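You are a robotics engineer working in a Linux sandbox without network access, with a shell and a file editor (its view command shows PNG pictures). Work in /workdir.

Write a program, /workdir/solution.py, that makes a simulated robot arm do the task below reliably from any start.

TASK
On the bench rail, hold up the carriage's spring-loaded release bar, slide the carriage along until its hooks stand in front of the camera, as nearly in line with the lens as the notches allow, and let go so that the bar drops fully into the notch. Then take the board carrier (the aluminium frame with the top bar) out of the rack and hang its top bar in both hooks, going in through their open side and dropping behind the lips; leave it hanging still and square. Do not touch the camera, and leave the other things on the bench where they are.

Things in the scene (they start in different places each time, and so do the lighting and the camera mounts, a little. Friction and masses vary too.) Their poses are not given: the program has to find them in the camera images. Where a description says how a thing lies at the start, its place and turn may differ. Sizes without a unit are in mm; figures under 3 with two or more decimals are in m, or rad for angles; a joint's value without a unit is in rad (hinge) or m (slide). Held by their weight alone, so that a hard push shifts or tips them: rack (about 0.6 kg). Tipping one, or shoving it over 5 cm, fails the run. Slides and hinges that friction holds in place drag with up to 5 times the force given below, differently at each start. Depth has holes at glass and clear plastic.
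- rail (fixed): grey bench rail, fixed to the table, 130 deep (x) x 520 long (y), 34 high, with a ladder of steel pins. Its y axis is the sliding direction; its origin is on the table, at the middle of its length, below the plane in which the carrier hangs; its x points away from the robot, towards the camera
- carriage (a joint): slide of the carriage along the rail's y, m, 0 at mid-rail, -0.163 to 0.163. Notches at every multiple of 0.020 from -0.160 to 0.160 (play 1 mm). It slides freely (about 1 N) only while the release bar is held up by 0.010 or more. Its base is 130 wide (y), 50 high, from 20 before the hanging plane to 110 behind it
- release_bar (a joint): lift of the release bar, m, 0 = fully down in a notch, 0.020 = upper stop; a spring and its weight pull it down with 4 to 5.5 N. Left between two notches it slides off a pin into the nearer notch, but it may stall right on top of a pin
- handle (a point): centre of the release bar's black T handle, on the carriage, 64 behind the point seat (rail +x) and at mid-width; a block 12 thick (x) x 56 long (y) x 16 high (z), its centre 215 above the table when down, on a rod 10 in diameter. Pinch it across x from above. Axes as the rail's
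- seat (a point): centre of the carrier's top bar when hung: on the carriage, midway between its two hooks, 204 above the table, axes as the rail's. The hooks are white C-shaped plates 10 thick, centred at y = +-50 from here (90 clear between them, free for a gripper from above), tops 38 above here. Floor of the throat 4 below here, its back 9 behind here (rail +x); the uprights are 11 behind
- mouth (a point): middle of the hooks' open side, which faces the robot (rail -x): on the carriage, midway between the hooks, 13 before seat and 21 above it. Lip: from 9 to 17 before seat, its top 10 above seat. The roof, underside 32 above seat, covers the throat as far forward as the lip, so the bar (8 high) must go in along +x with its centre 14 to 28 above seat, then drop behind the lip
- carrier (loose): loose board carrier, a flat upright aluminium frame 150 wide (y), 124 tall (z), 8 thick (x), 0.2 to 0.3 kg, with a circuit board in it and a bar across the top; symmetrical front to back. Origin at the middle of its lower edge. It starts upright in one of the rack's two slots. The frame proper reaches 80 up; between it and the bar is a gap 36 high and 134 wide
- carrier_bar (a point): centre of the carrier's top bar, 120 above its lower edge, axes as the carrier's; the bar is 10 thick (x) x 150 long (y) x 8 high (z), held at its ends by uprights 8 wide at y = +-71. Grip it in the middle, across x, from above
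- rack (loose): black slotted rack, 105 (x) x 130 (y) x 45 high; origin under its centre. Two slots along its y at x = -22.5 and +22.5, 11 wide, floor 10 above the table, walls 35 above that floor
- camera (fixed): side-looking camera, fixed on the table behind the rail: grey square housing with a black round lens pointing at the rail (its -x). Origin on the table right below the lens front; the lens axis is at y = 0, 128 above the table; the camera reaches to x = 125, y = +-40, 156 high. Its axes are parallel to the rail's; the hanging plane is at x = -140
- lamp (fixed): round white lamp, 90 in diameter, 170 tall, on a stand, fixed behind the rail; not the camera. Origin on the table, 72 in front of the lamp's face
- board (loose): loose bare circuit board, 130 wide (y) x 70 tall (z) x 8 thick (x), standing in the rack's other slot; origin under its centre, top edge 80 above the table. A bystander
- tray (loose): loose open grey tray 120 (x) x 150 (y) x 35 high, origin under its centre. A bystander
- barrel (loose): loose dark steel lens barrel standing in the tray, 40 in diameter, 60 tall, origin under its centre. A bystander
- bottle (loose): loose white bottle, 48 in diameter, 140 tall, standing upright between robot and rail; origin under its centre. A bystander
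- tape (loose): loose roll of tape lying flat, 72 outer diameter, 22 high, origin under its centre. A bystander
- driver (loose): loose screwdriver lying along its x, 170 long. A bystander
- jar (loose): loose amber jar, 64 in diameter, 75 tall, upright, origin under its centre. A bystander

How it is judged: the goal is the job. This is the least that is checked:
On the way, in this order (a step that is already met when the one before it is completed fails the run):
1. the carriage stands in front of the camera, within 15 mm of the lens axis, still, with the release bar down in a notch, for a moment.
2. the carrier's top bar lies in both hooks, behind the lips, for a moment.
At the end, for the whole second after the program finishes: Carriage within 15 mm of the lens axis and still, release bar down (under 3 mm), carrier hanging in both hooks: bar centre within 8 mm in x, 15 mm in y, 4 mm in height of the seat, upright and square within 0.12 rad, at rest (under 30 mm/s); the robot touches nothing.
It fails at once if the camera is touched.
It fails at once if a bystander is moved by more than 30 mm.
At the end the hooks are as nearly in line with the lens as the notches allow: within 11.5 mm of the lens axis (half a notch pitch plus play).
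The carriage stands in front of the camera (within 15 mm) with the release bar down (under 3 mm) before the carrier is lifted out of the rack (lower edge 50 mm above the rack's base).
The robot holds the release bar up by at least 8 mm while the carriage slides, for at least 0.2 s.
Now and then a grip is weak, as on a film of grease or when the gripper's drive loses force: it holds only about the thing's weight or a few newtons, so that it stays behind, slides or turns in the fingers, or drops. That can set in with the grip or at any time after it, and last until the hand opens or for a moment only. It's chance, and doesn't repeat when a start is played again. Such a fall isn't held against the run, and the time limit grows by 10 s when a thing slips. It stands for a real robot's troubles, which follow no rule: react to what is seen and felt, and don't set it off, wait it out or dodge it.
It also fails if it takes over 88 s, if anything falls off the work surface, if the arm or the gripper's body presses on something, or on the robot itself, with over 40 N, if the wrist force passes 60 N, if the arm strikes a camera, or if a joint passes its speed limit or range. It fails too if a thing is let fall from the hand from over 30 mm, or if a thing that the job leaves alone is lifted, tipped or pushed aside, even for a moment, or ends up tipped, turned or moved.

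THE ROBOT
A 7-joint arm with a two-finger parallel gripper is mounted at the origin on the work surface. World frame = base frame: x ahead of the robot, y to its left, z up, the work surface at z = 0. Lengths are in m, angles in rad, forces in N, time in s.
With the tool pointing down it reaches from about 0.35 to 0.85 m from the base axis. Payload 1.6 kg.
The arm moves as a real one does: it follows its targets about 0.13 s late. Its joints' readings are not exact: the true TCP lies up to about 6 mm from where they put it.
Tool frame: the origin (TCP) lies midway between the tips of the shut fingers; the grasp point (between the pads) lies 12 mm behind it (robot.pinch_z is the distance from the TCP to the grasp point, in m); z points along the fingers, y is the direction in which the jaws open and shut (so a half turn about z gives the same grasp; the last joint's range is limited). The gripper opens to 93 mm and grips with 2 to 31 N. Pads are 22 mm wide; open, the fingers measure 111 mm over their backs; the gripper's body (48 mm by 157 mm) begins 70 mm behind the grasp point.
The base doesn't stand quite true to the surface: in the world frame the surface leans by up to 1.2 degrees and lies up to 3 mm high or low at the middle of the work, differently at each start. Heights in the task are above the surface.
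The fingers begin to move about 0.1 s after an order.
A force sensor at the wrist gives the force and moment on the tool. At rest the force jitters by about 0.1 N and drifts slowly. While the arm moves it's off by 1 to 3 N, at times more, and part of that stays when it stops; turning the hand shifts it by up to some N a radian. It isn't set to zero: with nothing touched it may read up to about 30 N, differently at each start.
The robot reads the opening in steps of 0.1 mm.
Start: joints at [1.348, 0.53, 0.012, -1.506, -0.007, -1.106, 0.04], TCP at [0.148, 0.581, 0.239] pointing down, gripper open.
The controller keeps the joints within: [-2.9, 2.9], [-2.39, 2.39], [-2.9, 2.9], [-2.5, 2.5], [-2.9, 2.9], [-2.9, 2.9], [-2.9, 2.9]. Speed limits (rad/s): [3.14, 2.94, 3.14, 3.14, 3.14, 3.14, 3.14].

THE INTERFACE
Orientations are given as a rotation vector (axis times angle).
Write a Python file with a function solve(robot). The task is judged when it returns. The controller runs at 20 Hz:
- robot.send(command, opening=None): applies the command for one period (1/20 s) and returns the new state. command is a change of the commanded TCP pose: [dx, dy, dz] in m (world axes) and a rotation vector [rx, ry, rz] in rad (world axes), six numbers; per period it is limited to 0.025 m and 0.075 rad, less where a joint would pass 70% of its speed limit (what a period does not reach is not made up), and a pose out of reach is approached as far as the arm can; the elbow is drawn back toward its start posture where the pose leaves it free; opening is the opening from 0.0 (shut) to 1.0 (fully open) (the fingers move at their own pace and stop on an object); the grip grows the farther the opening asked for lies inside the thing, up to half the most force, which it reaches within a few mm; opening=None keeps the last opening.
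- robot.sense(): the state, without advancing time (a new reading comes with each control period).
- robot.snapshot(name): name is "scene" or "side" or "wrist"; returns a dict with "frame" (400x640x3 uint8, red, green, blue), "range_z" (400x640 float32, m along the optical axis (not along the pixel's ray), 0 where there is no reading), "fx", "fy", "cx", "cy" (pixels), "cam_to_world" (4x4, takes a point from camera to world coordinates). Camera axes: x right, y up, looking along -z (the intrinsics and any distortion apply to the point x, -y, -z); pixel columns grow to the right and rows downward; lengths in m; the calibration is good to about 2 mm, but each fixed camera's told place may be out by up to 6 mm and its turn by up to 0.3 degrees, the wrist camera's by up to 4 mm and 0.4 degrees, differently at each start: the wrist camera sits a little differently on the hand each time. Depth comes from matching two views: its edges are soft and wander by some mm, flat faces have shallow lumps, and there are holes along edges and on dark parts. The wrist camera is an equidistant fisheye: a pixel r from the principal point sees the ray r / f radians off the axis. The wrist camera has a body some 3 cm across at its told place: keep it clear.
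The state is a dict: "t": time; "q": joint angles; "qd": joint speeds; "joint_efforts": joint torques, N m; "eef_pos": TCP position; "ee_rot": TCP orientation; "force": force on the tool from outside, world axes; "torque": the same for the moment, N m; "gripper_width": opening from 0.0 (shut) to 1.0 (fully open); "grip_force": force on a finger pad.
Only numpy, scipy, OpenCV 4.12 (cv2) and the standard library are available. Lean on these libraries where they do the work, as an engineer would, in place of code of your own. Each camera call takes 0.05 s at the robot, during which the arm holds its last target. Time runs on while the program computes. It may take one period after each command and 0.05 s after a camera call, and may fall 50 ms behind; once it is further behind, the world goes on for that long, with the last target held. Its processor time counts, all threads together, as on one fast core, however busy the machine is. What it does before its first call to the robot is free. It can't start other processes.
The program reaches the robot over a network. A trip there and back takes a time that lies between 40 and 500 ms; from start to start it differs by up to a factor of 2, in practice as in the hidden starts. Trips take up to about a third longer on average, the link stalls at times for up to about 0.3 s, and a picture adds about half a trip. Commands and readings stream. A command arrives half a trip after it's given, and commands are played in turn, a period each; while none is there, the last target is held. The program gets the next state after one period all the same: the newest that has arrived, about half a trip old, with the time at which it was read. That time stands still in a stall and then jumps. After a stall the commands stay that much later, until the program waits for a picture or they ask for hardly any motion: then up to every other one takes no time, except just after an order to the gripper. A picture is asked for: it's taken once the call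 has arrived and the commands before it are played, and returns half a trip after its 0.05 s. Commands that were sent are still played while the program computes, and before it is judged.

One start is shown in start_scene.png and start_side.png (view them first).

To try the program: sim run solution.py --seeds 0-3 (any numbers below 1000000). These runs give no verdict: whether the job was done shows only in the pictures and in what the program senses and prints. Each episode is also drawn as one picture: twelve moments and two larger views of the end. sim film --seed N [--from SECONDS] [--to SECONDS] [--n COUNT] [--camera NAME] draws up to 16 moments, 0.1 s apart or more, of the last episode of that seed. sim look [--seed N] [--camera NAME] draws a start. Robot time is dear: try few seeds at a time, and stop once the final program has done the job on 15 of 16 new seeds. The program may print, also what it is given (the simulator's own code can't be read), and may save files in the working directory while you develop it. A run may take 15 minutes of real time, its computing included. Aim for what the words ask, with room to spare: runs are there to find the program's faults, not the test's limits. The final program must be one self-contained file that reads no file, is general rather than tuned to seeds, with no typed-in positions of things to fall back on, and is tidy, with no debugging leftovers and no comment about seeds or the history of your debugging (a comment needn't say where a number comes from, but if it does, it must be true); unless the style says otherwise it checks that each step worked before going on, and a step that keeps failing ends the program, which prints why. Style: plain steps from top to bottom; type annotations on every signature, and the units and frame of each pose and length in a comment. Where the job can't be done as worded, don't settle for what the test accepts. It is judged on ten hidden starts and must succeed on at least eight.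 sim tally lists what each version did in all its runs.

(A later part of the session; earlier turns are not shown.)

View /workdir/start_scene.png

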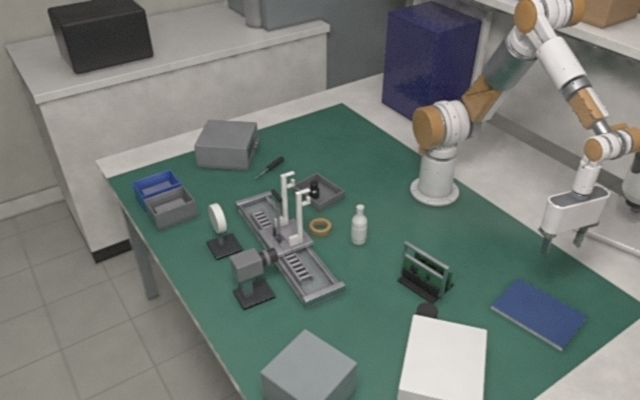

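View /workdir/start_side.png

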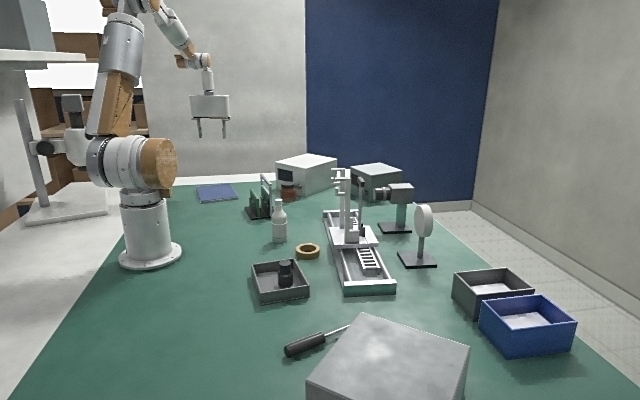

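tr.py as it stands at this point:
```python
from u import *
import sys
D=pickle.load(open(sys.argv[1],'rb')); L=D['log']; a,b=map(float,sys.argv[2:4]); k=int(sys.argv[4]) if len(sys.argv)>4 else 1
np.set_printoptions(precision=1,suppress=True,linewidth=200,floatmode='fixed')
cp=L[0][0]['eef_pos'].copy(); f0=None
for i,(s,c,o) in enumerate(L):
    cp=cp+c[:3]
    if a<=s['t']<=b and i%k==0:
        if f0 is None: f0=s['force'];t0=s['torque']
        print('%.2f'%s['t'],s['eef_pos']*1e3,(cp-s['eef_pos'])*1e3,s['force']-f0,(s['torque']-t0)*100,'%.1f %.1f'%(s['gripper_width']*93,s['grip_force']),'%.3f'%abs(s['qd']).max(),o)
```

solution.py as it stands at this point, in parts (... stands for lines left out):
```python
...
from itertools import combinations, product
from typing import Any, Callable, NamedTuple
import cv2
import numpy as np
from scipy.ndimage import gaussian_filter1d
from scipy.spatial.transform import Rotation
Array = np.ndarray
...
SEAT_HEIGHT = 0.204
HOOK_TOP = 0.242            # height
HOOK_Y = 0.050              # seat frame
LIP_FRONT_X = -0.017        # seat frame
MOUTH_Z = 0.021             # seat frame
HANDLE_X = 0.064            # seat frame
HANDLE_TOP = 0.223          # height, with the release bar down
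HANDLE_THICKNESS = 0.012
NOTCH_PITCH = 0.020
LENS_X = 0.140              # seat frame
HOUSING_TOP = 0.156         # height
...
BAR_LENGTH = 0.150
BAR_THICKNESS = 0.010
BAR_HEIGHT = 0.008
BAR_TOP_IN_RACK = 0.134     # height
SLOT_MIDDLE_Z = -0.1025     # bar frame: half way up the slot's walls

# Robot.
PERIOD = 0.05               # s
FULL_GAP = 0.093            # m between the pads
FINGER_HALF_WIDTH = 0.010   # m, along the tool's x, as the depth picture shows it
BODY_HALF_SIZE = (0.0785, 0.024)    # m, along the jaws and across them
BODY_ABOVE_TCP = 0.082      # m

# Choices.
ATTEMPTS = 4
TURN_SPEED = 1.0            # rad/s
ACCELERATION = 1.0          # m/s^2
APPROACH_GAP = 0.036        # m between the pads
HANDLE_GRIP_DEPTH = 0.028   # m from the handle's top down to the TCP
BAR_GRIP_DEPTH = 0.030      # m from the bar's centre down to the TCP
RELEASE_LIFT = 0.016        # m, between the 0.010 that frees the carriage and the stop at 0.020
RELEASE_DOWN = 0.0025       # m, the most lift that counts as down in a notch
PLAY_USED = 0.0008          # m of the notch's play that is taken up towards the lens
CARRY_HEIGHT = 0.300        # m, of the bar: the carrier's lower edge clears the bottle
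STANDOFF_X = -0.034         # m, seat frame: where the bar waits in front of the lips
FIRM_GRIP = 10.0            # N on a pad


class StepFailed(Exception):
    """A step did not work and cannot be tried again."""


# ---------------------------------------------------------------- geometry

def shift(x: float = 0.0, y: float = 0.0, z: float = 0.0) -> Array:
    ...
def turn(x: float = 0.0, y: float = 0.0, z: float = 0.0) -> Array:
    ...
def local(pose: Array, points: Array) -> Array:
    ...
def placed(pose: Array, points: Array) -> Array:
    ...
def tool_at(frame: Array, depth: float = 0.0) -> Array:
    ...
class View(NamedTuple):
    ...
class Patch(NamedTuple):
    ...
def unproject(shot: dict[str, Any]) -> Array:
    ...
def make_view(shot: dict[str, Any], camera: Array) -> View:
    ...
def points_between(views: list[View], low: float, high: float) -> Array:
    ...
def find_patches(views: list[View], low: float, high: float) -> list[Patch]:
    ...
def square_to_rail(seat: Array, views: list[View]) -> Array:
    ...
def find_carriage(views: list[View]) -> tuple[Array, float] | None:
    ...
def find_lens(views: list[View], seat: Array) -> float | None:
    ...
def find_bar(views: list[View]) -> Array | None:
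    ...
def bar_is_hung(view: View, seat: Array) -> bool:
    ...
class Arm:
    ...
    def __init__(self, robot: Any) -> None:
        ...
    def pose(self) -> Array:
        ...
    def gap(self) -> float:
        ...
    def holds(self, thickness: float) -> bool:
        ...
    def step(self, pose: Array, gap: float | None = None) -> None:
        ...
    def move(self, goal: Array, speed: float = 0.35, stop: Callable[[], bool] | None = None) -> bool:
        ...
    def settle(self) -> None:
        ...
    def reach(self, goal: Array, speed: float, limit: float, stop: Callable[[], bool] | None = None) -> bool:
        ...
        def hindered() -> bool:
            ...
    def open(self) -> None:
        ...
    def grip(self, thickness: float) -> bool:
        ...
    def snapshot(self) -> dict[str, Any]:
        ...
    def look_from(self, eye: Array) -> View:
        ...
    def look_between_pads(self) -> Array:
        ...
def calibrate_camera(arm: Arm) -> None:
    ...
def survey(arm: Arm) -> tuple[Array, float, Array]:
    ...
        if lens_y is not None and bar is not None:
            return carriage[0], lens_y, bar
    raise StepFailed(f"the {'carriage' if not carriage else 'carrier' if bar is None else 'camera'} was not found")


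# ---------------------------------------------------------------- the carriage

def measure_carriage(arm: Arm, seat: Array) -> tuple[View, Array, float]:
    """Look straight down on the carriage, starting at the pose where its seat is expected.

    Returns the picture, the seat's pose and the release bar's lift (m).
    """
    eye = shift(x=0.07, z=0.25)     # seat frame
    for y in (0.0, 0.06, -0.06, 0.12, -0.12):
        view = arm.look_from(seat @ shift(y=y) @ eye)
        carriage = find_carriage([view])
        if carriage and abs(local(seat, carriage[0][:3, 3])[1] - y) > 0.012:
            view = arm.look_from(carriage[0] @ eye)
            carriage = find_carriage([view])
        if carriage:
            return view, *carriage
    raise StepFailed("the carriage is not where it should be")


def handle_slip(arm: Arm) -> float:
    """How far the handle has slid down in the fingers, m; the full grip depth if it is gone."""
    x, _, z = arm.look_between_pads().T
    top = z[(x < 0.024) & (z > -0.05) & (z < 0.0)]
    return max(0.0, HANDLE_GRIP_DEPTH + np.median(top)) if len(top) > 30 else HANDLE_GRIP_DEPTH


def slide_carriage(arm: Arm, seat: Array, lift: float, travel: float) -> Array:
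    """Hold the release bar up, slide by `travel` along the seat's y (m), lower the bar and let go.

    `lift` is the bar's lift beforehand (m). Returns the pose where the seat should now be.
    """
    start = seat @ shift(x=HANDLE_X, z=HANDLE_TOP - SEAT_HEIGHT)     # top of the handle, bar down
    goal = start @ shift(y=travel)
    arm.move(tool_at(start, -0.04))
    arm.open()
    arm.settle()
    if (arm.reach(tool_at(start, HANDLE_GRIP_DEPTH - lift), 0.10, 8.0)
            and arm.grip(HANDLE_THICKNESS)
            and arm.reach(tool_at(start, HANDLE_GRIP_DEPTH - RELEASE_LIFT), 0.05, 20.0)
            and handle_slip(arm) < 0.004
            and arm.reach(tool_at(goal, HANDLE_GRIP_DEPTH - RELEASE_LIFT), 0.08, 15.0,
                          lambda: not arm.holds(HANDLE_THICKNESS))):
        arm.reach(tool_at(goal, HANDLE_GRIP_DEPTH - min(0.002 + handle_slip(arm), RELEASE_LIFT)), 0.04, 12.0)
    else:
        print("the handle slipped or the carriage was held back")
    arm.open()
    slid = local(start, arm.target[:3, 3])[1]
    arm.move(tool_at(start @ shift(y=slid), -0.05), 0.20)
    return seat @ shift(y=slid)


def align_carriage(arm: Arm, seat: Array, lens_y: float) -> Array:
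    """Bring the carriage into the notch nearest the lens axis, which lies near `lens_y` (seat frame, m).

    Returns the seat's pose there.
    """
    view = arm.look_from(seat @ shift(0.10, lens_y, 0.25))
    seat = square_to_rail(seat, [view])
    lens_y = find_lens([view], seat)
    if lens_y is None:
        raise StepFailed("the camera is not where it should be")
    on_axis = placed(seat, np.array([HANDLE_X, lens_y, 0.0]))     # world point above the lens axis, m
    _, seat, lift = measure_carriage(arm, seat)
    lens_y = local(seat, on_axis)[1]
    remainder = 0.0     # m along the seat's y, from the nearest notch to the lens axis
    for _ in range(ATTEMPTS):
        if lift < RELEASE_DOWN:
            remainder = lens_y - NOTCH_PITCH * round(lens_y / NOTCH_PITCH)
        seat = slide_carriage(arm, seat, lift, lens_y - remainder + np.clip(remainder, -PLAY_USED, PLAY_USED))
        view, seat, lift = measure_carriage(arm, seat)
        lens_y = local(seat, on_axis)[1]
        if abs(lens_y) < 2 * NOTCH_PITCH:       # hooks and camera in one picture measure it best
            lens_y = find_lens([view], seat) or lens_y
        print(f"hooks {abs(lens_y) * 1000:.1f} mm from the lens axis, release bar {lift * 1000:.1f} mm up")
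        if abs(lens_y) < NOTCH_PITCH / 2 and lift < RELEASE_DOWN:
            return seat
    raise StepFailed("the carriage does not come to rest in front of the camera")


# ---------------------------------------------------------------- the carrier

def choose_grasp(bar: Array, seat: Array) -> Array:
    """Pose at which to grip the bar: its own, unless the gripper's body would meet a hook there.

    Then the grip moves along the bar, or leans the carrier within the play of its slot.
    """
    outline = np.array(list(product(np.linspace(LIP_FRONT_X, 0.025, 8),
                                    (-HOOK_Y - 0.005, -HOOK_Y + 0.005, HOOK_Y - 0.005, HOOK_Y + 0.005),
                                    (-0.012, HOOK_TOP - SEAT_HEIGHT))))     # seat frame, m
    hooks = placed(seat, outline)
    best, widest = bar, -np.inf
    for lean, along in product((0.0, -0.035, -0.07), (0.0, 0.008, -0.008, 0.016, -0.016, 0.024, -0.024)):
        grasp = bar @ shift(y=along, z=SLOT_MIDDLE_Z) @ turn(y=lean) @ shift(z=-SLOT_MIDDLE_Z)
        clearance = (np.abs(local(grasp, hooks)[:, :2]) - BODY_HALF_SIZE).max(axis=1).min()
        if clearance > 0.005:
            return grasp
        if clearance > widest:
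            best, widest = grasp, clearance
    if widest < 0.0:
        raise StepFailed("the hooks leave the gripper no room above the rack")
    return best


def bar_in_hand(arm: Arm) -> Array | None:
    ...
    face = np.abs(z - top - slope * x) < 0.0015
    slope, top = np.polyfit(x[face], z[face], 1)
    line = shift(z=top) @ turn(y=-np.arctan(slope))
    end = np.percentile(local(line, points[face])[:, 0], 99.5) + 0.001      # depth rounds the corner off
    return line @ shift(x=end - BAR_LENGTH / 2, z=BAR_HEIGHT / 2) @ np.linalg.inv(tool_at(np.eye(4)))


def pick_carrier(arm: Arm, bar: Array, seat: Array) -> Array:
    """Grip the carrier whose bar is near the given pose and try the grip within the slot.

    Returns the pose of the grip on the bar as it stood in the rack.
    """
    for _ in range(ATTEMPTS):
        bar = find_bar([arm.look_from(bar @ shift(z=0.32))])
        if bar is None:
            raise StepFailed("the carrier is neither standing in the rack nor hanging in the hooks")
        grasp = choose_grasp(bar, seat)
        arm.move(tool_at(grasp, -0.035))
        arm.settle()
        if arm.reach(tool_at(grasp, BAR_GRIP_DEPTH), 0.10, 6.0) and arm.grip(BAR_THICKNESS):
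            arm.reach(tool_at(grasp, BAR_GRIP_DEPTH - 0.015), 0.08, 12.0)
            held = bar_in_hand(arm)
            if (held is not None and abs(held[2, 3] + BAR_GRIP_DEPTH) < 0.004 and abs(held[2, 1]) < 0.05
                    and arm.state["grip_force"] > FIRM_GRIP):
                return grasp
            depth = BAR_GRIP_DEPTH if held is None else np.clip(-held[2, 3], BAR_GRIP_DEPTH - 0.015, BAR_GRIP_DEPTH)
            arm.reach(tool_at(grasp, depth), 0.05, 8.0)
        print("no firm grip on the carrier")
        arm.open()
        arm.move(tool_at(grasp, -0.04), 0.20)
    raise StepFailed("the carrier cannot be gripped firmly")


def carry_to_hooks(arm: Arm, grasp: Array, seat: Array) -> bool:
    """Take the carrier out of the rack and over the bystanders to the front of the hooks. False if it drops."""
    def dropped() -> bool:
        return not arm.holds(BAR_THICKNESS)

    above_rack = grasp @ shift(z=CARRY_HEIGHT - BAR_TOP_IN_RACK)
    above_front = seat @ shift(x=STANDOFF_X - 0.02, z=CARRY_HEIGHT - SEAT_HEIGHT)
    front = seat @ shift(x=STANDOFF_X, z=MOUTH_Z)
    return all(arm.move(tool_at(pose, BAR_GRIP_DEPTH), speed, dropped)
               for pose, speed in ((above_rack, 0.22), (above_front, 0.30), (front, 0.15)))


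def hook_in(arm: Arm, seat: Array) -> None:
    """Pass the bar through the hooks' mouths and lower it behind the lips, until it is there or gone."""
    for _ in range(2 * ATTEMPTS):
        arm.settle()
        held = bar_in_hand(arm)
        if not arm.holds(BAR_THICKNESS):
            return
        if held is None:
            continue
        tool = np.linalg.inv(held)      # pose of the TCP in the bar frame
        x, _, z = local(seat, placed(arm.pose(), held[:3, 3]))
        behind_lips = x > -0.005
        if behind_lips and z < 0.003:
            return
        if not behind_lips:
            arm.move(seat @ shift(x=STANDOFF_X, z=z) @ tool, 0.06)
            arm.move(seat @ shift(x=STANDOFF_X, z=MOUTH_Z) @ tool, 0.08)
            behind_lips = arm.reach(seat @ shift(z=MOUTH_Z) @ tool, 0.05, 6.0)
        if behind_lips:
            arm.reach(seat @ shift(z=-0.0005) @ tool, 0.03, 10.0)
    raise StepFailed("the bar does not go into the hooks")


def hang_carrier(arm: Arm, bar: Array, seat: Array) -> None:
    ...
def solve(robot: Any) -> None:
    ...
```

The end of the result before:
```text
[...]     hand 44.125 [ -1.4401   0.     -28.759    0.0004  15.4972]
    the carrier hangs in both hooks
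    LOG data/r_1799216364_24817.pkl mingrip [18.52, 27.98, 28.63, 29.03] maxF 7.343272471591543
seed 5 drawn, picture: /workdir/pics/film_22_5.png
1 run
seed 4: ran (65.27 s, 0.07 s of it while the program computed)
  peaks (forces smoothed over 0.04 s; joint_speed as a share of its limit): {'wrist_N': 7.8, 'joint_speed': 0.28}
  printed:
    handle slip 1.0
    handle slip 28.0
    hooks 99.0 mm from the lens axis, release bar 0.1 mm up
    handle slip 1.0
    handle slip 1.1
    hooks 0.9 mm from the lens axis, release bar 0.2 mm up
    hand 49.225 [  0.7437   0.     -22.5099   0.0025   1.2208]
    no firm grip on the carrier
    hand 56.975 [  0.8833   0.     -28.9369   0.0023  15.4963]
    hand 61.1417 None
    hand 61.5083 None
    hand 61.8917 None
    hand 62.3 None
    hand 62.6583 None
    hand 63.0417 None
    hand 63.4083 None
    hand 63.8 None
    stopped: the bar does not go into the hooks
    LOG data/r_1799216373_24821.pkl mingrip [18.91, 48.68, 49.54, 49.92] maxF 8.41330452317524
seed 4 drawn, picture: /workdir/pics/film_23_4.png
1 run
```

```bash
cd /workdir; python3 tr.py data/r_1799216364_24817.pkl 26.8 30 1 | cut -c1-130
```

View /workdir/pics/film_23_4.png

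```text
26.82 [395.1 309.1 110.8] [ 0.1  0.1 -7.6] [0.0 0.0 0.0] [0.0 0.0 0.0] 36.0 0.0 0.137 None
26.88 [395.0 309.2 108.2] [ 0.1  0.0 -5.0] [0.5 0.6 0.1] [ 2.5 -0.6  1.1] 36.0 0.0 0.111 None
26.93 [395.0 309.2 106.2] [ 0.1 -0.0 -3.0] [ 0.5  0.8 -0.0] [ 2.3 -0.8  0.6] 36.0 0.0 0.078 None
26.98 [395.0 309.3 104.7] [ 0.1 -0.1 -1.5] [ 0.4  0.2 -0.4] [ 1.5 -1.2  1.1] 36.0 0.0 0.037 None
27.03 [395.1 309.4 104.1] [ 0.0 -0.2 -1.0] [ 0.5  0.3 -0.3] [ 1.1 -1.1  1.2] 36.0 0.0 0.022 None
27.08 [395.2 309.4 104.0] [-0.1 -0.2 -0.9] [ 0.6  0.2 -0.3] [ 1.3 -1.8  1.0] 36.0 0.0 0.022 0.0
27.13 [395.2 309.4 104.0] [-0.1 -0.2 -0.9] [ 0.8  0.3 -0.1] [ 1.3 -2.4  1.6] 36.0 0.0 0.020 None
27.18 [395.2 309.4 104.1] [-0.0 -0.2 -0.9] [ 0.4  0.3 -0.1] [ 0.8 -2.1  1.2] 36.0 0.0 0.020 None
27.23 [395.1 309.3 104.1] [ 0.0 -0.1 -0.9] [ 0.4  0.2 -0.2] [ 0.5 -1.0  1.5] 36.0 0.0 0.021 None
27.26 [395.1 309.3 104.1] [ 0.1 -0.1 -1.0] [0.5 0.1 0.0] [ 0.8 -1.1  0.7] 36.0 0.0 0.021 None
27.32 [394.9 309.2 104.1] [ 0.2 -0.0 -0.9] [ 0.3  0.4 -0.2] [ 0.9 -0.9  0.8] 29.5 0.0 0.020 None
27.38 [394.9 309.2 104.0] [ 0.3  0.0 -0.8] [ 0.3  0.4 -0.2] [ 0.8 -0.6  0.7] 17.5 0.0 0.019 None
27.43 [394.9 309.2 103.9] [ 0.2  0.0 -0.7] [0.8 0.6 0.9] [1.7 0.3 1.5] 9.1 15.5 0.015 None
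27.48 [395.1 309.3 103.9] [ 0.1 -0.1 -0.8] [0.3 0.1 0.6] [-3.2  5.7  0.8] 9.1 15.5 0.015 None
27.53 [395.1 309.4 103.9] [-0.0 -0.2 -0.8] [0.1 0.3 1.4] [-4.2 10.2  1.0] 9.1 15.5 0.020 None
27.57 [395.2 309.4 103.9] [-0.1 -0.2 -0.8] [0.1 0.3 1.7] [-4.8  9.8  1.6] 9.1 15.5 0.017 None
27.63 [395.2 309.5 103.9] [-0.1 -0.3  0.3] [0.0 0.3 1.0] [-1.8  3.2  0.9] 9.1 8.6 0.016 None
27.67 [395.3 309.5 103.9] [-0.1 -0.3  3.0] [0.1 0.2 0.7] [-2.2  3.9  1.6] 9.1 6.8 0.017 None
27.73 [395.3 309.5 103.8] [-0.1 -0.4  6.8] [0.3 0.5 0.4] [-1.9  3.1  1.5] 9.1 6.4 0.017 None
27.77 [395.2 309.5 103.8] [-0.0 -0.5 10.6] [0.0 0.2 0.4] [-2.0  3.2  1.6] 9.1 6.3 0.017 None
27.83 [395.0 309.3 103.9] [ 0.2 -0.4 13.3] [ 0.1  0.4 -1.0] [-1.7  1.3  1.4] 9.1 6.3 0.040 None
27.86 [394.9 309.2 104.0] [ 0.3 -0.3 14.1] [ 0.4  0.2 -1.2] [-0.9  0.7  1.6] 9.1 6.3 0.062 None
27.91 [394.6 308.9 105.1] [ 0.6 -0.0 13.1] [ 0.3  0.4 -1.2] [ 0.2 -1.1  1.1] 9.1 6.3 0.110 None
27.98 [394.6 308.8 108.5] [0.6 0.0 9.6] [ 0.7  1.0 -0.8] [ 2.5 -2.4  1.3] 9.2 6.3 0.148 None
28.03 [394.9 309.0 112.7] [ 0.3 -0.1  5.5] [-0.2  0.4 -1.2] [-0.5  2.6  0.9] 9.2 6.5 0.125 None
28.07 [395.1 309.1 115.0] [ 0.0 -0.3  3.2] [-0.5  0.2 -1.6] [ 1.4  0.4 -0.2] 9.2 6.4 0.108 None
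28.12 [395.7 309.5 118.1] [-0.5 -0.6  0.1] [ 0.0  0.4 -1.7] [ 0.6 -0.5  1.9] 9.2 6.3 0.060 None
28.18 [395.8 309.6 119.4] [-0.6 -0.7 -1.3] [ 0.3  0.5 -2.2] [0.0 1.8 0.5] 9.2 6.3 0.026 None
28.23 [395.7 309.5 119.6] [-0.5 -0.6 -1.4] [ 0.5  0.6 -2.4] [ 1.0 -0.7  0.5] 9.2 6.4 0.013 None
28.53 [395.3 309.1 118.7] [-0.1 -0.2 -1.2] [ 0.1  0.2 -2.4] [ 1.2 -0.6  1.1] 9.2 6.3 0.004 None
28.58 [395.3 309.1 118.7] [-0.1 -0.2 -2.8] [ 0.4  0.5 -2.4] [ 0.5 -0.2  0.4] 9.2 6.3 0.007 None
28.63 [395.3 309.1 118.7] [-0.1 -0.2 -5.0] [ 0.4  0.8 -2.4] [ 1.2 -0.1  0.5] 9.2 6.3 0.002 None
28.68 [395.3 309.1 118.7] [-0.1 -0.1 -7.3] [ 0.0  0.5 -2.2] [ 1.1 -0.0  0.4] 9.2 6.3 0.005 None
28.73 [395.2 309.1 118.6] [-0.1 -0.1 -8.7] [-0.2  0.2 -2.2] [-0.1  1.0  0.1] 9.2 6.3 0.016 None
28.78 [395.5 309.4 118.1] [-0.4 -0.3 -8.8] [-0.2  0.3 -2.2] [0.1 1.2 0.1] 9.2 6.3 0.062 None
28.83 [396.1 309.8 117.0] [-0.9 -0.7 -7.8] [ 0.1  0.3 -2.4] [-2.4  1.2  1.5] 9.2 6.3 0.079 None
28.88 [396.2 310.0 115.3] [-1.0 -0.9 -6.0] [ 0.3  0.2 -2.5] [-2.4  4.3  0.7] 9.2 6.3 0.086 None
28.92 [396.0 309.9 113.9] [-0.9 -0.8 -4.6] [ 0.2  0.2 -2.2] [0.8 2.0 0.5] 9.2 6.4 0.083 None
28.98 [395.5 309.5 111.2] [-0.3 -0.5 -1.9] [ 0.3  0.3 -3.1] [ 2.5 -1.0  0.3] 9.2 6.4 0.059 None
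29.03 [395.2 309.3 109.9] [-0.0 -0.2 -0.7] [ 0.1  0.4 -2.5] [0.3 0.5 0.9] 9.2 6.3 0.031 None
29.07 [395.1 309.2 109.5] [ 0.1 -0.1 -0.2] [ 0.3  0.3 -2.5] [ 0.5 -0.1  1.2] 9.2 6.3 0.016 None
29.12 [395.1 309.2 109.4] [ 0.0 -0.2 -0.2] [ 0.4  0.7 -2.3] [ 1.6 -1.2  1.3] 9.2 6.3 0.013 0.3870967741935484
29.18 [395.2 309.3 109.5] [-0.0 -0.2 -0.2] [ 0.1  0.2 -2.4] [ 0.2 -0.8  0.9] 9.2 6.3 0.015 None
29.22 [395.2 309.2 109.5] [-0.0 -0.2 -0.2] [ 0.5  0.4 -2.4] [ 1.2 -1.1  1.2] 9.2 6.3 0.009 None
29.26 [395.1 309.2 109.5] [ 0.0 -0.1 -0.2] [ 0.2  0.3 -2.3] [ 0.3 -1.1  1.2] 9.2 6.3 0.010 None
29.33 [395.1 309.2 109.6] [ 0.0 -0.1 -0.3] [ 0.2  0.5 -2.1] [ 1.6 -0.7  0.7] 9.6 1.0 0.012 None
29.38 [395.1 309.2 109.7] [ 0.0 -0.1 -0.4] [ 0.1 -0.1 -0.4] [1.0 0.3 0.7] 17.3 0.0 0.011 None
29.43 [395.2 309.1 109.8] [-0.0 -0.1 -0.6] [ 0.3  0.4 -0.2] [ 0.8 -0.4  1.1] 28.5 0.0 0.011 None
29.48 [395.2 309.1 109.9] [-0.0 -0.1 -0.6] [ 0.2  0.1 -0.2] [ 0.4 -1.0  1.5] 32.9 0.0 0.010 None
29.53 [395.1 309.1 109.9] [ 0.0 -0.0 -0.7] [ 0.4  0.4 -0.3] [ 0.7 -0.1  0.6] 35.1 0.0 0.008 None
29.56 [395.1 309.1 109.9] [ 0.1 -0.1  0.4] [0.2 0.4 0.0] [0.3 0.2 0.9] 35.4 0.0 0.007 None
29.62 [395.1 309.2 110.0] [ 0.0 -0.2  3.5] [ 0.1  0.4 -0.1] [1.0 0.4 0.6] 35.8 0.0 0.009 None
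29.68 [395.2 309.3 110.1] [-0.0 -0.4  8.5] [0.1 0.5 0.0] [ 0.3 -0.2  0.2] 36.0 0.0 0.008 None
29.73 [395.3 309.3 110.2] [-0.1 -0.6 15.1] [ 0.1  0.0 -0.1] [0.1 0.5 0.4] 36.0 0.0 0.011 None
29.76 [395.3 309.4 110.2] [-0.1 -0.8 22.7] [ 0.2  0.4 -0.2] [ 0.4  0.1 -0.0] 36.0 0.0 0.011 None
29.82 [395.1 309.2 110.7] [ 0.2 -0.8 30.5] [ 0.2  0.4 -0.5] [-0.1  0.2  0.4] 36.0 0.0 0.090 None
29.88 [394.7 308.8 112.9] [ 0.7 -0.6 36.6] [-0.1  0.3 -0.8] [ 0.9 -0.1  0.6] 36.0 0.0 0.172 None
29.93 [394.4 308.6 116.7] [ 0.9 -0.6 40.5] [-0.1  0.0 -0.3] [ 0.4 -0.7  1.1] 36.0 0.0 0.242 None
29.98 [394.5 308.6 122.4] [ 0.9 -0.7 41.4] [ 0.7  0.5 -0.7] [ 0.3 -1.5  2.2] 36.0 0.0 0.305 None
```

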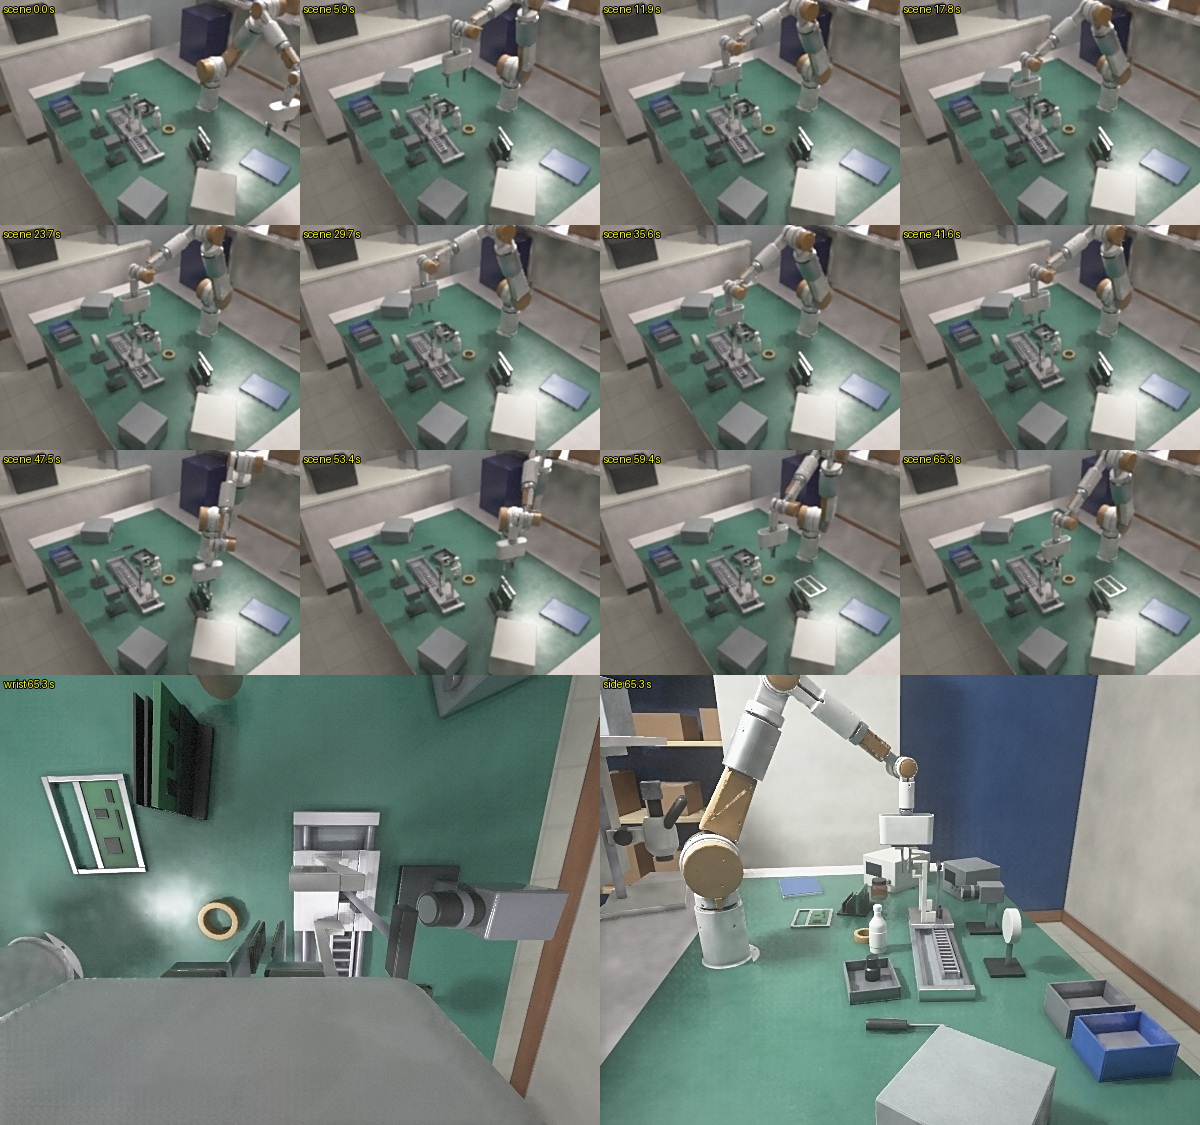

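```bash
cd /workdir; python3 - <<'E'
s=open('solution.py').read()
def rep(a,b):
    global s
    assert s.count(a)==1,a
    s=s.replace(a,b)
rep("BODY_ABOVE_TCP = 0.082      # m\n","")
rep("FIRM_GRIP = 10.0            # N on a pad\n","FIRM_GRIP = 10.0            # N on a pad\nWRIST_LIMIT = 2.5           # rad of the last joint's 2.9 that a grip may use\n")
rep('''def measure_carriage(arm: Arm, seat: Array) -> tuple[View, Array, float]:
    """Look straight down on the carriage, starting at the pose where its seat is expected.
''','''def measure_carriage(arm: Arm, seat: Array, search: float) -> tuple[View, Array, float]:
    """Look straight down on the carriage, seeking it from the expected seat pose to y = `search` (m) in it.
''')
rep("for y in (0.0, 0.06, -0.06, 0.12, -0.12):","for y in np.linspace(0.0, search, int(abs(search) / 0.06) + 2):")
rep("_, seat, lift = measure_carriage(arm, seat)","_, seat, lift = measure_carriage(arm, seat, 0.0)")
rep("travel: float) -> Array:","travel: float) -> float:")
rep("Returns the pose where the seat should now be.","Returns how far the hand went along y (m).")
rep("    return seat @ shift(y=slid)\n","    return slid\n")
rep("        seat = slide_carriage(","        slid = slide_carriage(")
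rep("view, seat, lift = measure_carriage(arm, seat)","view, seat, lift = measure_carriage(arm, seat @ shift(y=slid), -slid)")
rep("def choose_grasp(",'''def choose_hand_turn(bar: Array) -> Array:
    """No turn, or the half turn about z that keeps the last joint in range over the bar's pose."""
    bearing, yaw = np.arctan2(bar[1, 3], bar[0, 3]), np.arctan2(bar[1, 0], bar[0, 0])
    last_joint = bearing - yaw - np.pi / 2      # rad, with the jaws along the bar's x
    return turn(z=np.pi if last_joint < -WRIST_LIMIT else 0.0)


def choose_grasp(''')
rep("def pick_carrier(arm: Arm, bar: Array, seat: Array) -> Array:","def pick_carrier(arm: Arm, bar: Array, seat: Array, hand_turn: Array) -> Array:")
rep("arm.look_from(bar @ shift(z=0.32))","arm.look_from(bar @ shift(z=0.32) @ hand_turn)")
rep("grasp = choose_grasp(bar, seat)\n","grasp = choose_grasp(bar, seat) @ hand_turn\n")
rep("grasp: Array, seat: Array) -> bool:","grasp: Array, seat: Array, hand_turn: Array) -> bool:")
rep("z=CARRY_HEIGHT - SEAT_HEIGHT)\n","z=CARRY_HEIGHT - SEAT_HEIGHT) @ hand_turn\n")
rep("    front = seat @ shift(x=STANDOFF_X, z=MOUTH_Z)\n","    front = seat @ shift(x=STANDOFF_X, z=MOUTH_Z) @ hand_turn\n")
rep("def hook_in(arm: Arm, seat: Array)","def hook_in(arm: Arm, seat: Array, hand_turn: Array)")
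rep("tool = np.linalg.inv(held)      # pose of the TCP in the bar frame","tool = hand_turn @ np.linalg.inv(held)      # pose of the TCP in the bar frame")
rep('''    for _ in range(ATTEMPTS):
        grasp = pick_carrier(arm, bar, seat)
        if carry_to_hooks(arm, grasp, seat):
            hook_in(arm, seat)
        arm.open()
        arm.move(shift(z=max(0.0, CARRY_HEIGHT - 0.02 - arm.target[2, 3])) @ arm.target, 0.15)
        if bar_is_hung(arm.look_from(seat @ shift(z=0.25)), seat):''','''    hand_turn = choose_hand_turn(bar)
    for _ in range(ATTEMPTS):
        grasp = pick_carrier(arm, bar, seat, hand_turn)
        if carry_to_hooks(arm, grasp, seat, hand_turn):
            hook_in(arm, seat, hand_turn)
        arm.open()
        x, y, _ = local(seat, arm.target[:3, 3])
        arm.move(tool_at(seat @ shift(x, y, 0.08) @ hand_turn), 0.15)     # straight up, clear of the hooks
        if bar_is_hung(arm.look_from(seat @ shift(z=0.25) @ hand_turn), seat):''')
rep('''        x, y, _ = local(seat, arm.target[:3, 3])
        arm.move(tool_at(seat @ shift(x, y, 0.08) @ hand_turn), 0.15)     # straight up, clear of the hooks
''','''        rise = 0.08 - local(seat, arm.target[:3, 3])[2]     # m, until the fingertips clear the hooks
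        arm.move(shift(*rise * seat[:3, 2]) @ arm.target, 0.15)
''')
open('solution.py','w').write(s)
E
(cat solution.py wrap.txt inj.txt; echo "PLAN={1:(2.5,99,20)}
def choose_hand_turn(bar): return turn(z=np.pi)") > devA.py
sim run devA.py --seeds 7; python3 - <<'E'
import pickle,glob,numpy as np
for f in sorted(glob.glob('/workdir/data/r_*'))[-10:]:
    q=np.array([l[0]['q'] for l in pickle.load(open(f,'rb'))['log']]); print(q.min(0).round(2),q.max(0).round(2))
E
```

```text
seed 7: ran (57.2 s, 0.06 s of it while the program computed)
  peaks (forces smoothed over 0.04 s; joint_speed as a share of its limit): {'wrist_N': 7.21, 'joint_speed': 0.29}
  printed:
    handle slip 0.5
    the handle slipped or the carriage was held back
    hooks 92.4 mm from the lens axis, release bar 0.2 mm up
    handle slip 0.7
    handle slip 0.8
    hooks 7.2 mm from the lens axis, release bar 0.2 mm up
    hand 45.1 [  2.7263   0.     -29.7506   0.0004  15.4733]
    hand 49.0667 [  2.619    0.     -29.7331   0.0005  15.473 ]
    hand 52.4917 [  2.6928   0.     -29.6709   0.0009  15.473 ]
    the carrier hangs in both hooks
    LOG data/r_1799216506_27605.pkl mingrip [19.23] maxF 7.299834441722972
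seed 7 drawn, picture: /workdir/pics/film_24_7.png
1 run
[-0.12  0.12 -0.16 -2.01 -0.02 -1.39 -1.75] [ 1.35  0.62  0.04 -1.27  0.06 -0.62  0.05]
[-0.67  0.27 -0.17 -1.9  -0.02 -1.4  -2.1 ] [ 1.35  0.58  0.08 -1.31  0.08 -0.67  0.05]
[-0.23  0.23 -0.16 -1.87 -0.02 -1.39 -1.75] [ 1.35  0.65  0.06 -1.16  0.07 -0.7   0.05]
[-0.43  0.2  -0.15 -2.1  -0.03 -1.39 -2.46] [ 1.35  0.63  0.05 -1.3   0.09 -0.56  0.05]
[-0.69  0.26 -0.18 -1.85 -0.07 -1.4  -2.08] [ 1.35  0.67  0.14 -1.28  0.08 -0.72  0.05]
[-0.01  0.2  -0.13 -1.98 -0.01 -1.39 -1.52] [ 1.35  0.62  0.05 -1.32  0.05 -0.58  0.05]
[-0.34  0.27 -0.16 -2.01 -0.01 -1.39 -2.13] [ 1.35  0.61  0.05 -1.3   0.1  -0.61  0.05]
[-0.14  0.23 -0.26 -1.93 -0.02 -1.39 -1.71] [ 1.35  0.62  0.18 -1.29  0.14 -0.66  0.05]
[-0.11  0.13 -0.15 -2.   -0.03 -1.39 -1.75] [ 1.35  0.62  0.07 -1.32  0.08 -0.63  0.05]
[-0.18  0.27 -0.4  -2.   -0.01 -1.39 -1.75] [ 1.35  0.61  0.05 -1.3   0.17 -0.62  1.92]
```

```bash
cd /workdir; python3 - <<'E'
s=open('solution.py').read()
def rep(a,b):
    global s
    assert s.count(a)==1,a
    s=s.replace(a,b)
rep("def choose_hand_turn(bar: Array)","def choose_hand_turn(bar: Array, seat: Array)")
rep("    return turn(z=np.pi if last_joint < -WRIST_LIMIT else 0.0)","""    unwinds = yaw > np.arctan2(seat[1, 0], seat[0, 0]) + 0.05     # the short way round leaves the limit
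    return turn(z=np.pi if last_joint < -WRIST_LIMIT and unwinds else 0.0)""")
rep("choose_hand_turn(bar)\n","choose_hand_turn(bar, seat)\n")
open('solution.py','w').write(s)
E
sim run solution.py --seeds 1000-1007
```

```text
seed 1000: ran (44.93 s)
  peaks (forces smoothed over 0.04 s; joint_speed as a share of its limit): {'wrist_N': 7.4, 'joint_speed': 0.27}
  printed:
    hooks 9.5 mm from the lens axis, release bar -0.2 mm up
    the carrier hangs in both hooks
seed 1001: ran (42.22 s)
  peaks (forces smoothed over 0.04 s; joint_speed as a share of its limit): {'wrist_N': 6.62, 'joint_speed': 0.39}
  printed:
    hooks 5.9 mm from the lens axis, release bar -0.2 mm up
    the carrier hangs in both hooks
seed 1002: ran (44.03 s)
  peaks (forces smoothed over 0.04 s; joint_speed as a share of its limit): {'wrist_N': 8.49, 'joint_speed': 0.3}
  printed:
    hooks 4.8 mm from the lens axis, release bar -0.1 mm up
    the carrier hangs in both hooks
seed 1003: ran (43.98 s)
  peaks (forces smoothed over 0.04 s; joint_speed as a share of its limit): {'wrist_N': 8.21, 'joint_speed': 0.27}
  printed:
    hooks 1.2 mm from the lens axis, release bar -0.2 mm up
    the carrier hangs in both hooks
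seed 1004: ran (41.07 s)
  peaks (forces smoothed over 0.04 s; joint_speed as a share of its limit): {'wrist_N': 6.36, 'joint_speed': 0.32}
  printed:
    hooks 4.9 mm from the lens axis, release bar 0.1 mm up
    the carrier hangs in both hooks
seed 1005: ran (41.93 s)
  peaks (forces smoothed over 0.04 s; joint_speed as a share of its limit): {'wrist_N': 5.7, 'joint_speed': 0.27}
  printed:
    hooks 7.8 mm from the lens axis, release bar -0.1 mm up
    the carrier hangs in both hooks
seed 1006: ran (46.18 s)
  peaks (forces smoothed over 0.04 s; joint_speed as a share of its limit): {'wrist_N': 6.94, 'joint_speed': 0.32}
  printed:
    hooks 3.0 mm from the lens axis, release bar 0.1 mm up
    the carrier hangs in both hooks
seed 1007: ran (42.38 s)
  peaks (forces smoothed over 0.04 s; joint_speed as a share of its limit): {'wrist_N': 7.24, 'joint_speed': 0.28}
  printed:
    hooks 0.2 mm from the lens axis, release bar -0.3 mm up
    the carrier hangs in both hooks
seed 1000 drawn, picture: /workdir/pics/film_32_1000.png
seed 1001 drawn, picture: /workdir/pics/film_32_1001.png
seed 1002 drawn, picture: /workdir/pics/film_32_1002.png
seed 1003 drawn, picture: /workdir/pics/film_32_1003.png
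seed 1004 drawn, picture: /workdir/pics/film_32_1004.png
seed 1005 drawn, picture: /workdir/pics/film_32_1005.png
seed 1006 drawn, picture: /workdir/pics/film_32_1006.png
seed 1007 drawn, picture: /workdir/pics/film_32_1007.png
8 run
```

```bash
cd /workdir; sim run solution.py --seeds 1008-1015 | grep -v drawn; python3 -c "
import cv2,numpy as np,glob
fs=sorted(glob.glob('pics/film_*_10[01][0-9].png'),key=lambda f:f[-8:])
print(len(fs))
for k in (0,1):
    a=[]
    for f in fs[8*k:8*k+8]:
        im=cv2.imread(f); t=np.hstack([im[700:1020,130:520],im[780:1100,790:1130]]).copy(); cv2.putText(t,f[-8:-4],(5,20),0,0.7,(0,0,255),2); a.append(t)
    cv2.imwrite(f'v{k}.png',np.vstack([np.hstack(a[i:i+2]) for i in range(0,8,2)]))"
```

View /workdir/v0.png

View /workdir/v1.png

```text
seed 1008: ran (42.83 s)
  peaks (forces smoothed over 0.04 s; joint_speed as a share of its limit): {'wrist_N': 8.28, 'joint_speed': 0.27}
  printed:
    hooks 5.0 mm from the lens axis, release bar 0.3 mm up
    the carrier hangs in both hooks
seed 1009: ran (42.33 s)
  peaks (forces smoothed over 0.04 s; joint_speed as a share of its limit): {'wrist_N': 7.88, 'joint_speed': 0.27}
  printed:
    hooks 8.6 mm from the lens axis, release bar -0.0 mm up
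    the carrier hangs in both hooks
seed 1010: ran (42.58 s)
  peaks (forces smoothed over 0.04 s; joint_speed as a share of its limit): {'wrist_N': 8.86, 'joint_speed': 0.27}
  printed:
    hooks 7.1 mm from the lens axis, release bar -0.2 mm up
    the carrier hangs in both hooks
seed 1011: ran (46.6 s)
  peaks (forces smoothed over 0.04 s; joint_speed as a share of its limit): {'wrist_N': 9.29, 'joint_speed': 0.27}
  printed:
    hooks 9.5 mm from the lens axis, release bar 0.1 mm up
    the carrier hangs in both hooks
seed 1012: ran (49.27 s)
  peaks (forces smoothed over 0.04 s; joint_speed as a share of its limit): {'wrist_N': 7.69, 'joint_speed': 0.27}
  printed:
    hooks 2.0 mm from the lens axis, release bar 0.1 mm up
    the carrier hangs in both hooks
seed 1013: ran (43.18 s)
  peaks (forces smoothed over 0.04 s; joint_speed as a share of its limit): {'wrist_N': 8.25, 'joint_speed': 0.27}
  printed:
    hooks 5.2 mm from the lens axis, release bar -0.2 mm up
    the carrier hangs in both hooks
seed 1014: ran (44.22 s, 0.05 s of it while the program computed)
  peaks (forces smoothed over 0.04 s; joint_speed as a share of its limit): {'wrist_N': 7.3, 'joint_speed': 0.27}
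  printed:
    hooks 5.5 mm from the lens axis, release bar -0.1 mm up
    the carrier hangs in both hooks
seed 1015: ran (40.33 s)
  peaks (forces smoothed over 0.04 s; joint_speed as a share of its limit): {'wrist_N': 7.59, 'joint_speed': 0.27}
  printed:
    hooks 3.8 mm from the lens axis, release bar -0.0 mm up
    the carrier hangs in both hooks
8 run
16
```

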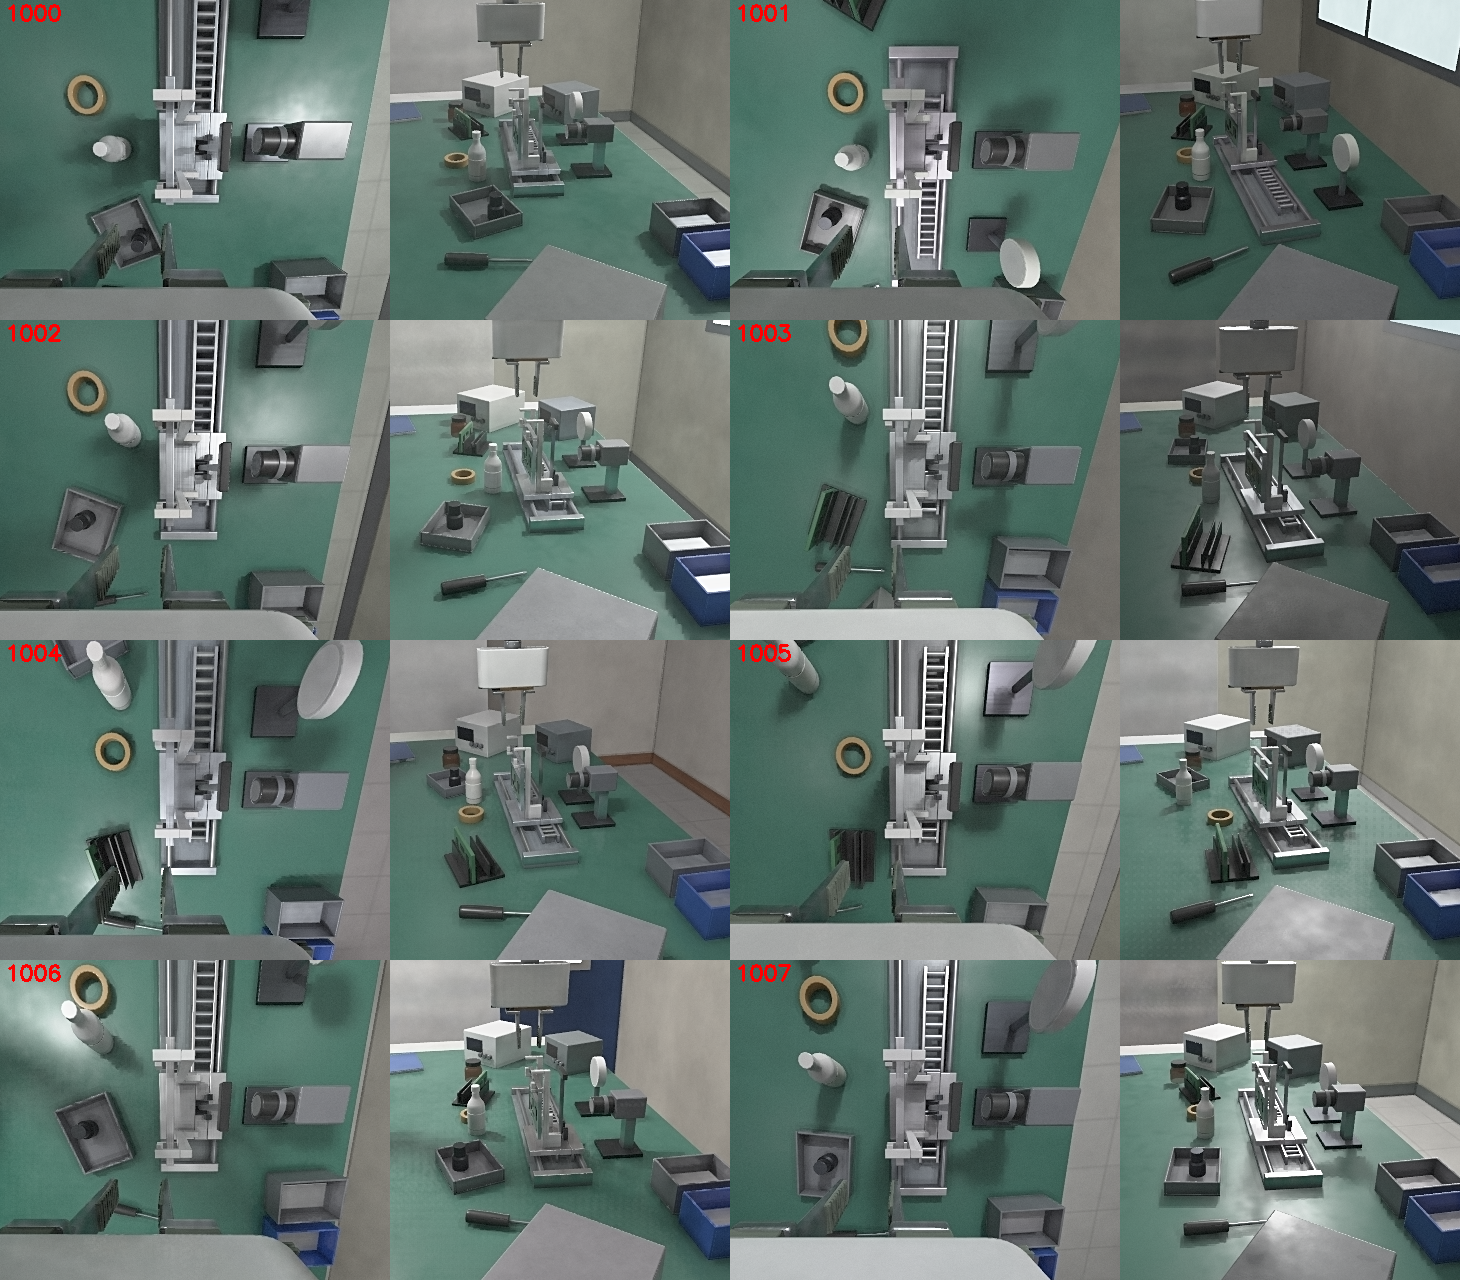

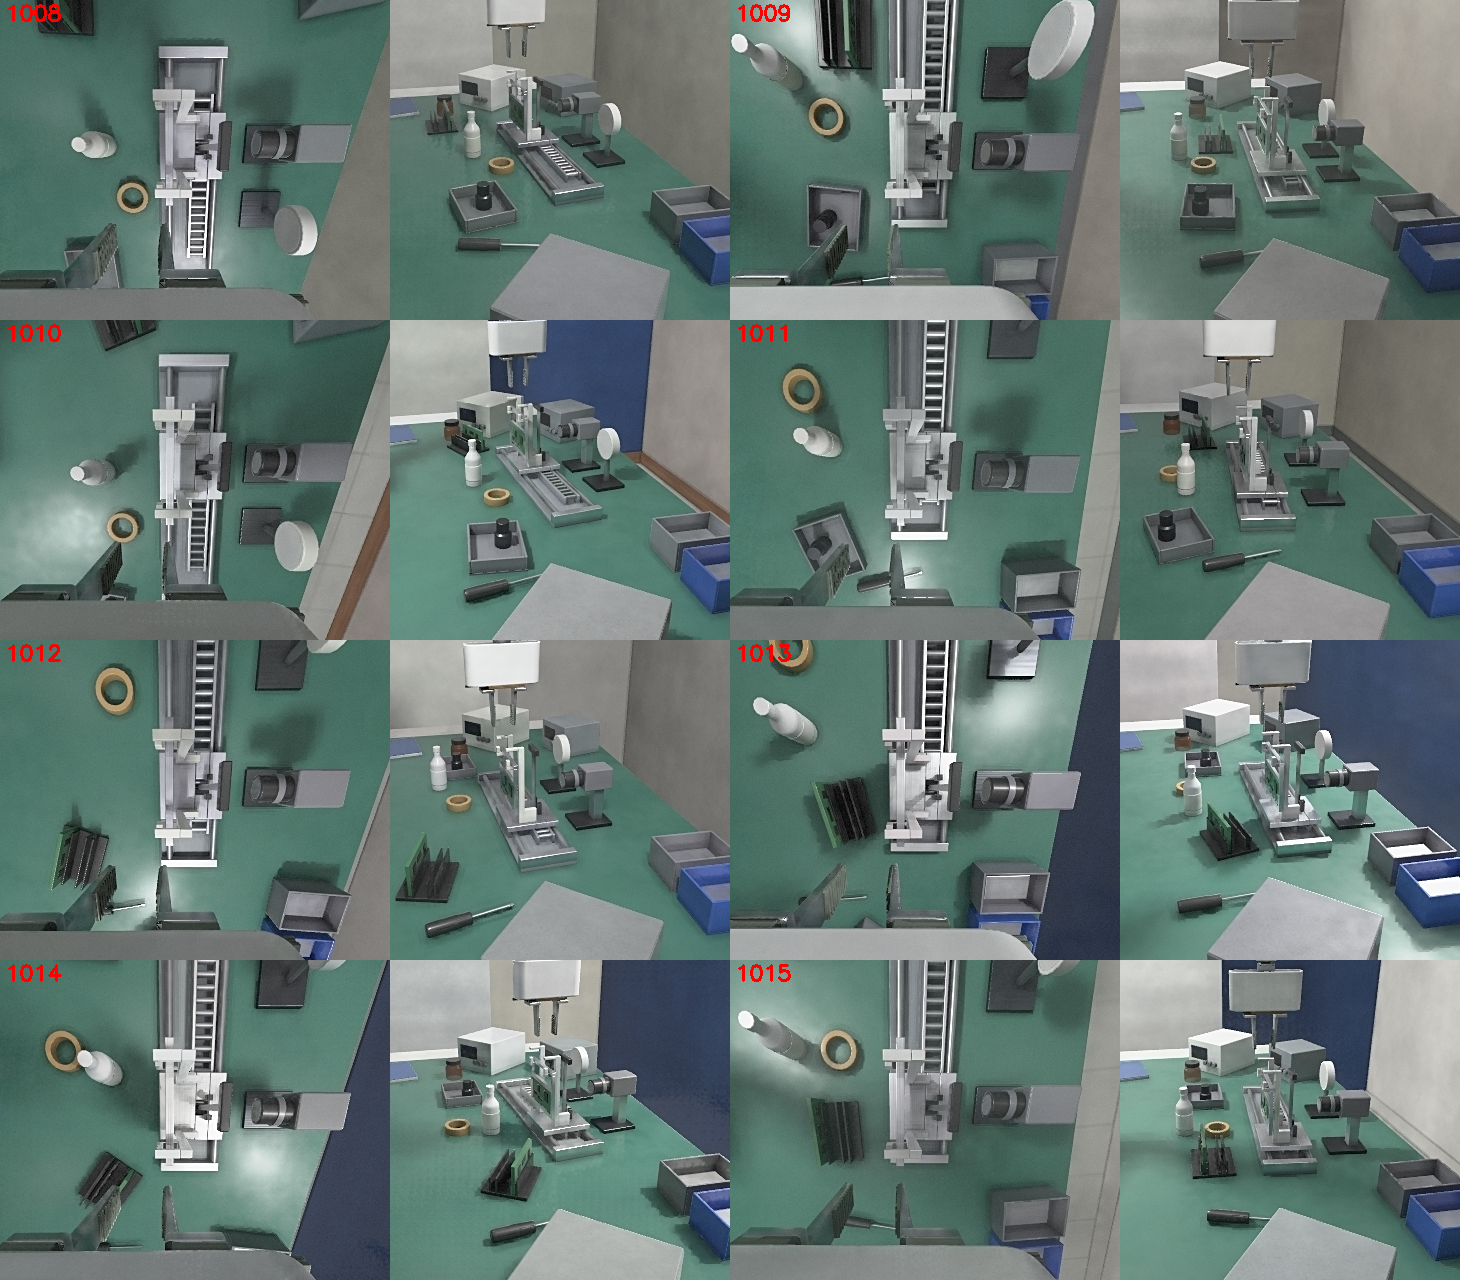

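```bash
cd /workdir; sim tally; python3 - <<'E'
import ast,re
s=open('solution.py').read(); t=ast.parse(s)
print('unannotated',[f.name for f in ast.walk(t) if isinstance(f,ast.FunctionDef) and (f.returns is None or any(a.annotation is None and a.arg!='self' for a in f.args.args))])
print('unused',[n for n in re.findall(r'^([A-Z_]+) =',s,re.M)+re.findall(r'def (\w+)',s) if len(re.findall(r'\b'+n+r'\b',s))<2])
print(len(s.splitlines()),max(map(len,s.splitlines())),re.findall(r'seed|debug|pickle',s))
E
rm -f dev*.py v1.py perc.py rest.py probe.py v.py m.png v0.png v1.png l.txt
```

```text
version 1, probe.py: 2 runs, on seeds 1-2; peak wrist force 1 N, highest fall 0 mm, largest shift of a thing to be left alone 0 mm
version 2, dev.py: 2 runs, on seeds 1-2; peak wrist force 40 N, highest fall 75 mm, largest shift of a thing to be left alone 29 mm
version 3, dev.py: 10 runs, on seeds 1-10; peak wrist force 8 N, highest fall 0 mm, largest shift of a thing to be left alone 0 mm
version 4, dev.py: 5 runs, on seeds 8,11-14; peak wrist force 10 N, highest fall 0 mm, largest shift of a thing to be left alone 0 mm
version 5, devA.py: 1 runs, on seeds 10; peak wrist force 7 N, highest fall 0 mm, largest shift of a thing to be left alone 0 mm
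version 6, devB.py: 1 runs, on seeds 7; peak wrist force 23 N, highest fall 0 mm, largest shift of a thing to be left alone 0 mm
version 7, devB.py: 1 runs, on seeds 5; peak wrist force 7 N, highest fall 0 mm, largest shift of a thing to be left alone 0 mm
version 8, devA.py: 1 runs, on seeds 4; peak wrist force 8 N, highest fall 40 mm, largest shift of a thing to be left alone 2 mm
version 9, devA.py: 1 runs, on seeds 7; peak wrist force 7 N, highest fall 0 mm, largest shift of a thing to be left alone 0 mm
version 10, solution.py as it stands: 16 runs, on seeds 1000-1015; peak wrist force 9 N, highest fall 0 mm, largest shift of a thing to be left alone 0 mm
unannotated []
unused ['__init__', 'solve']
610 116 []
```

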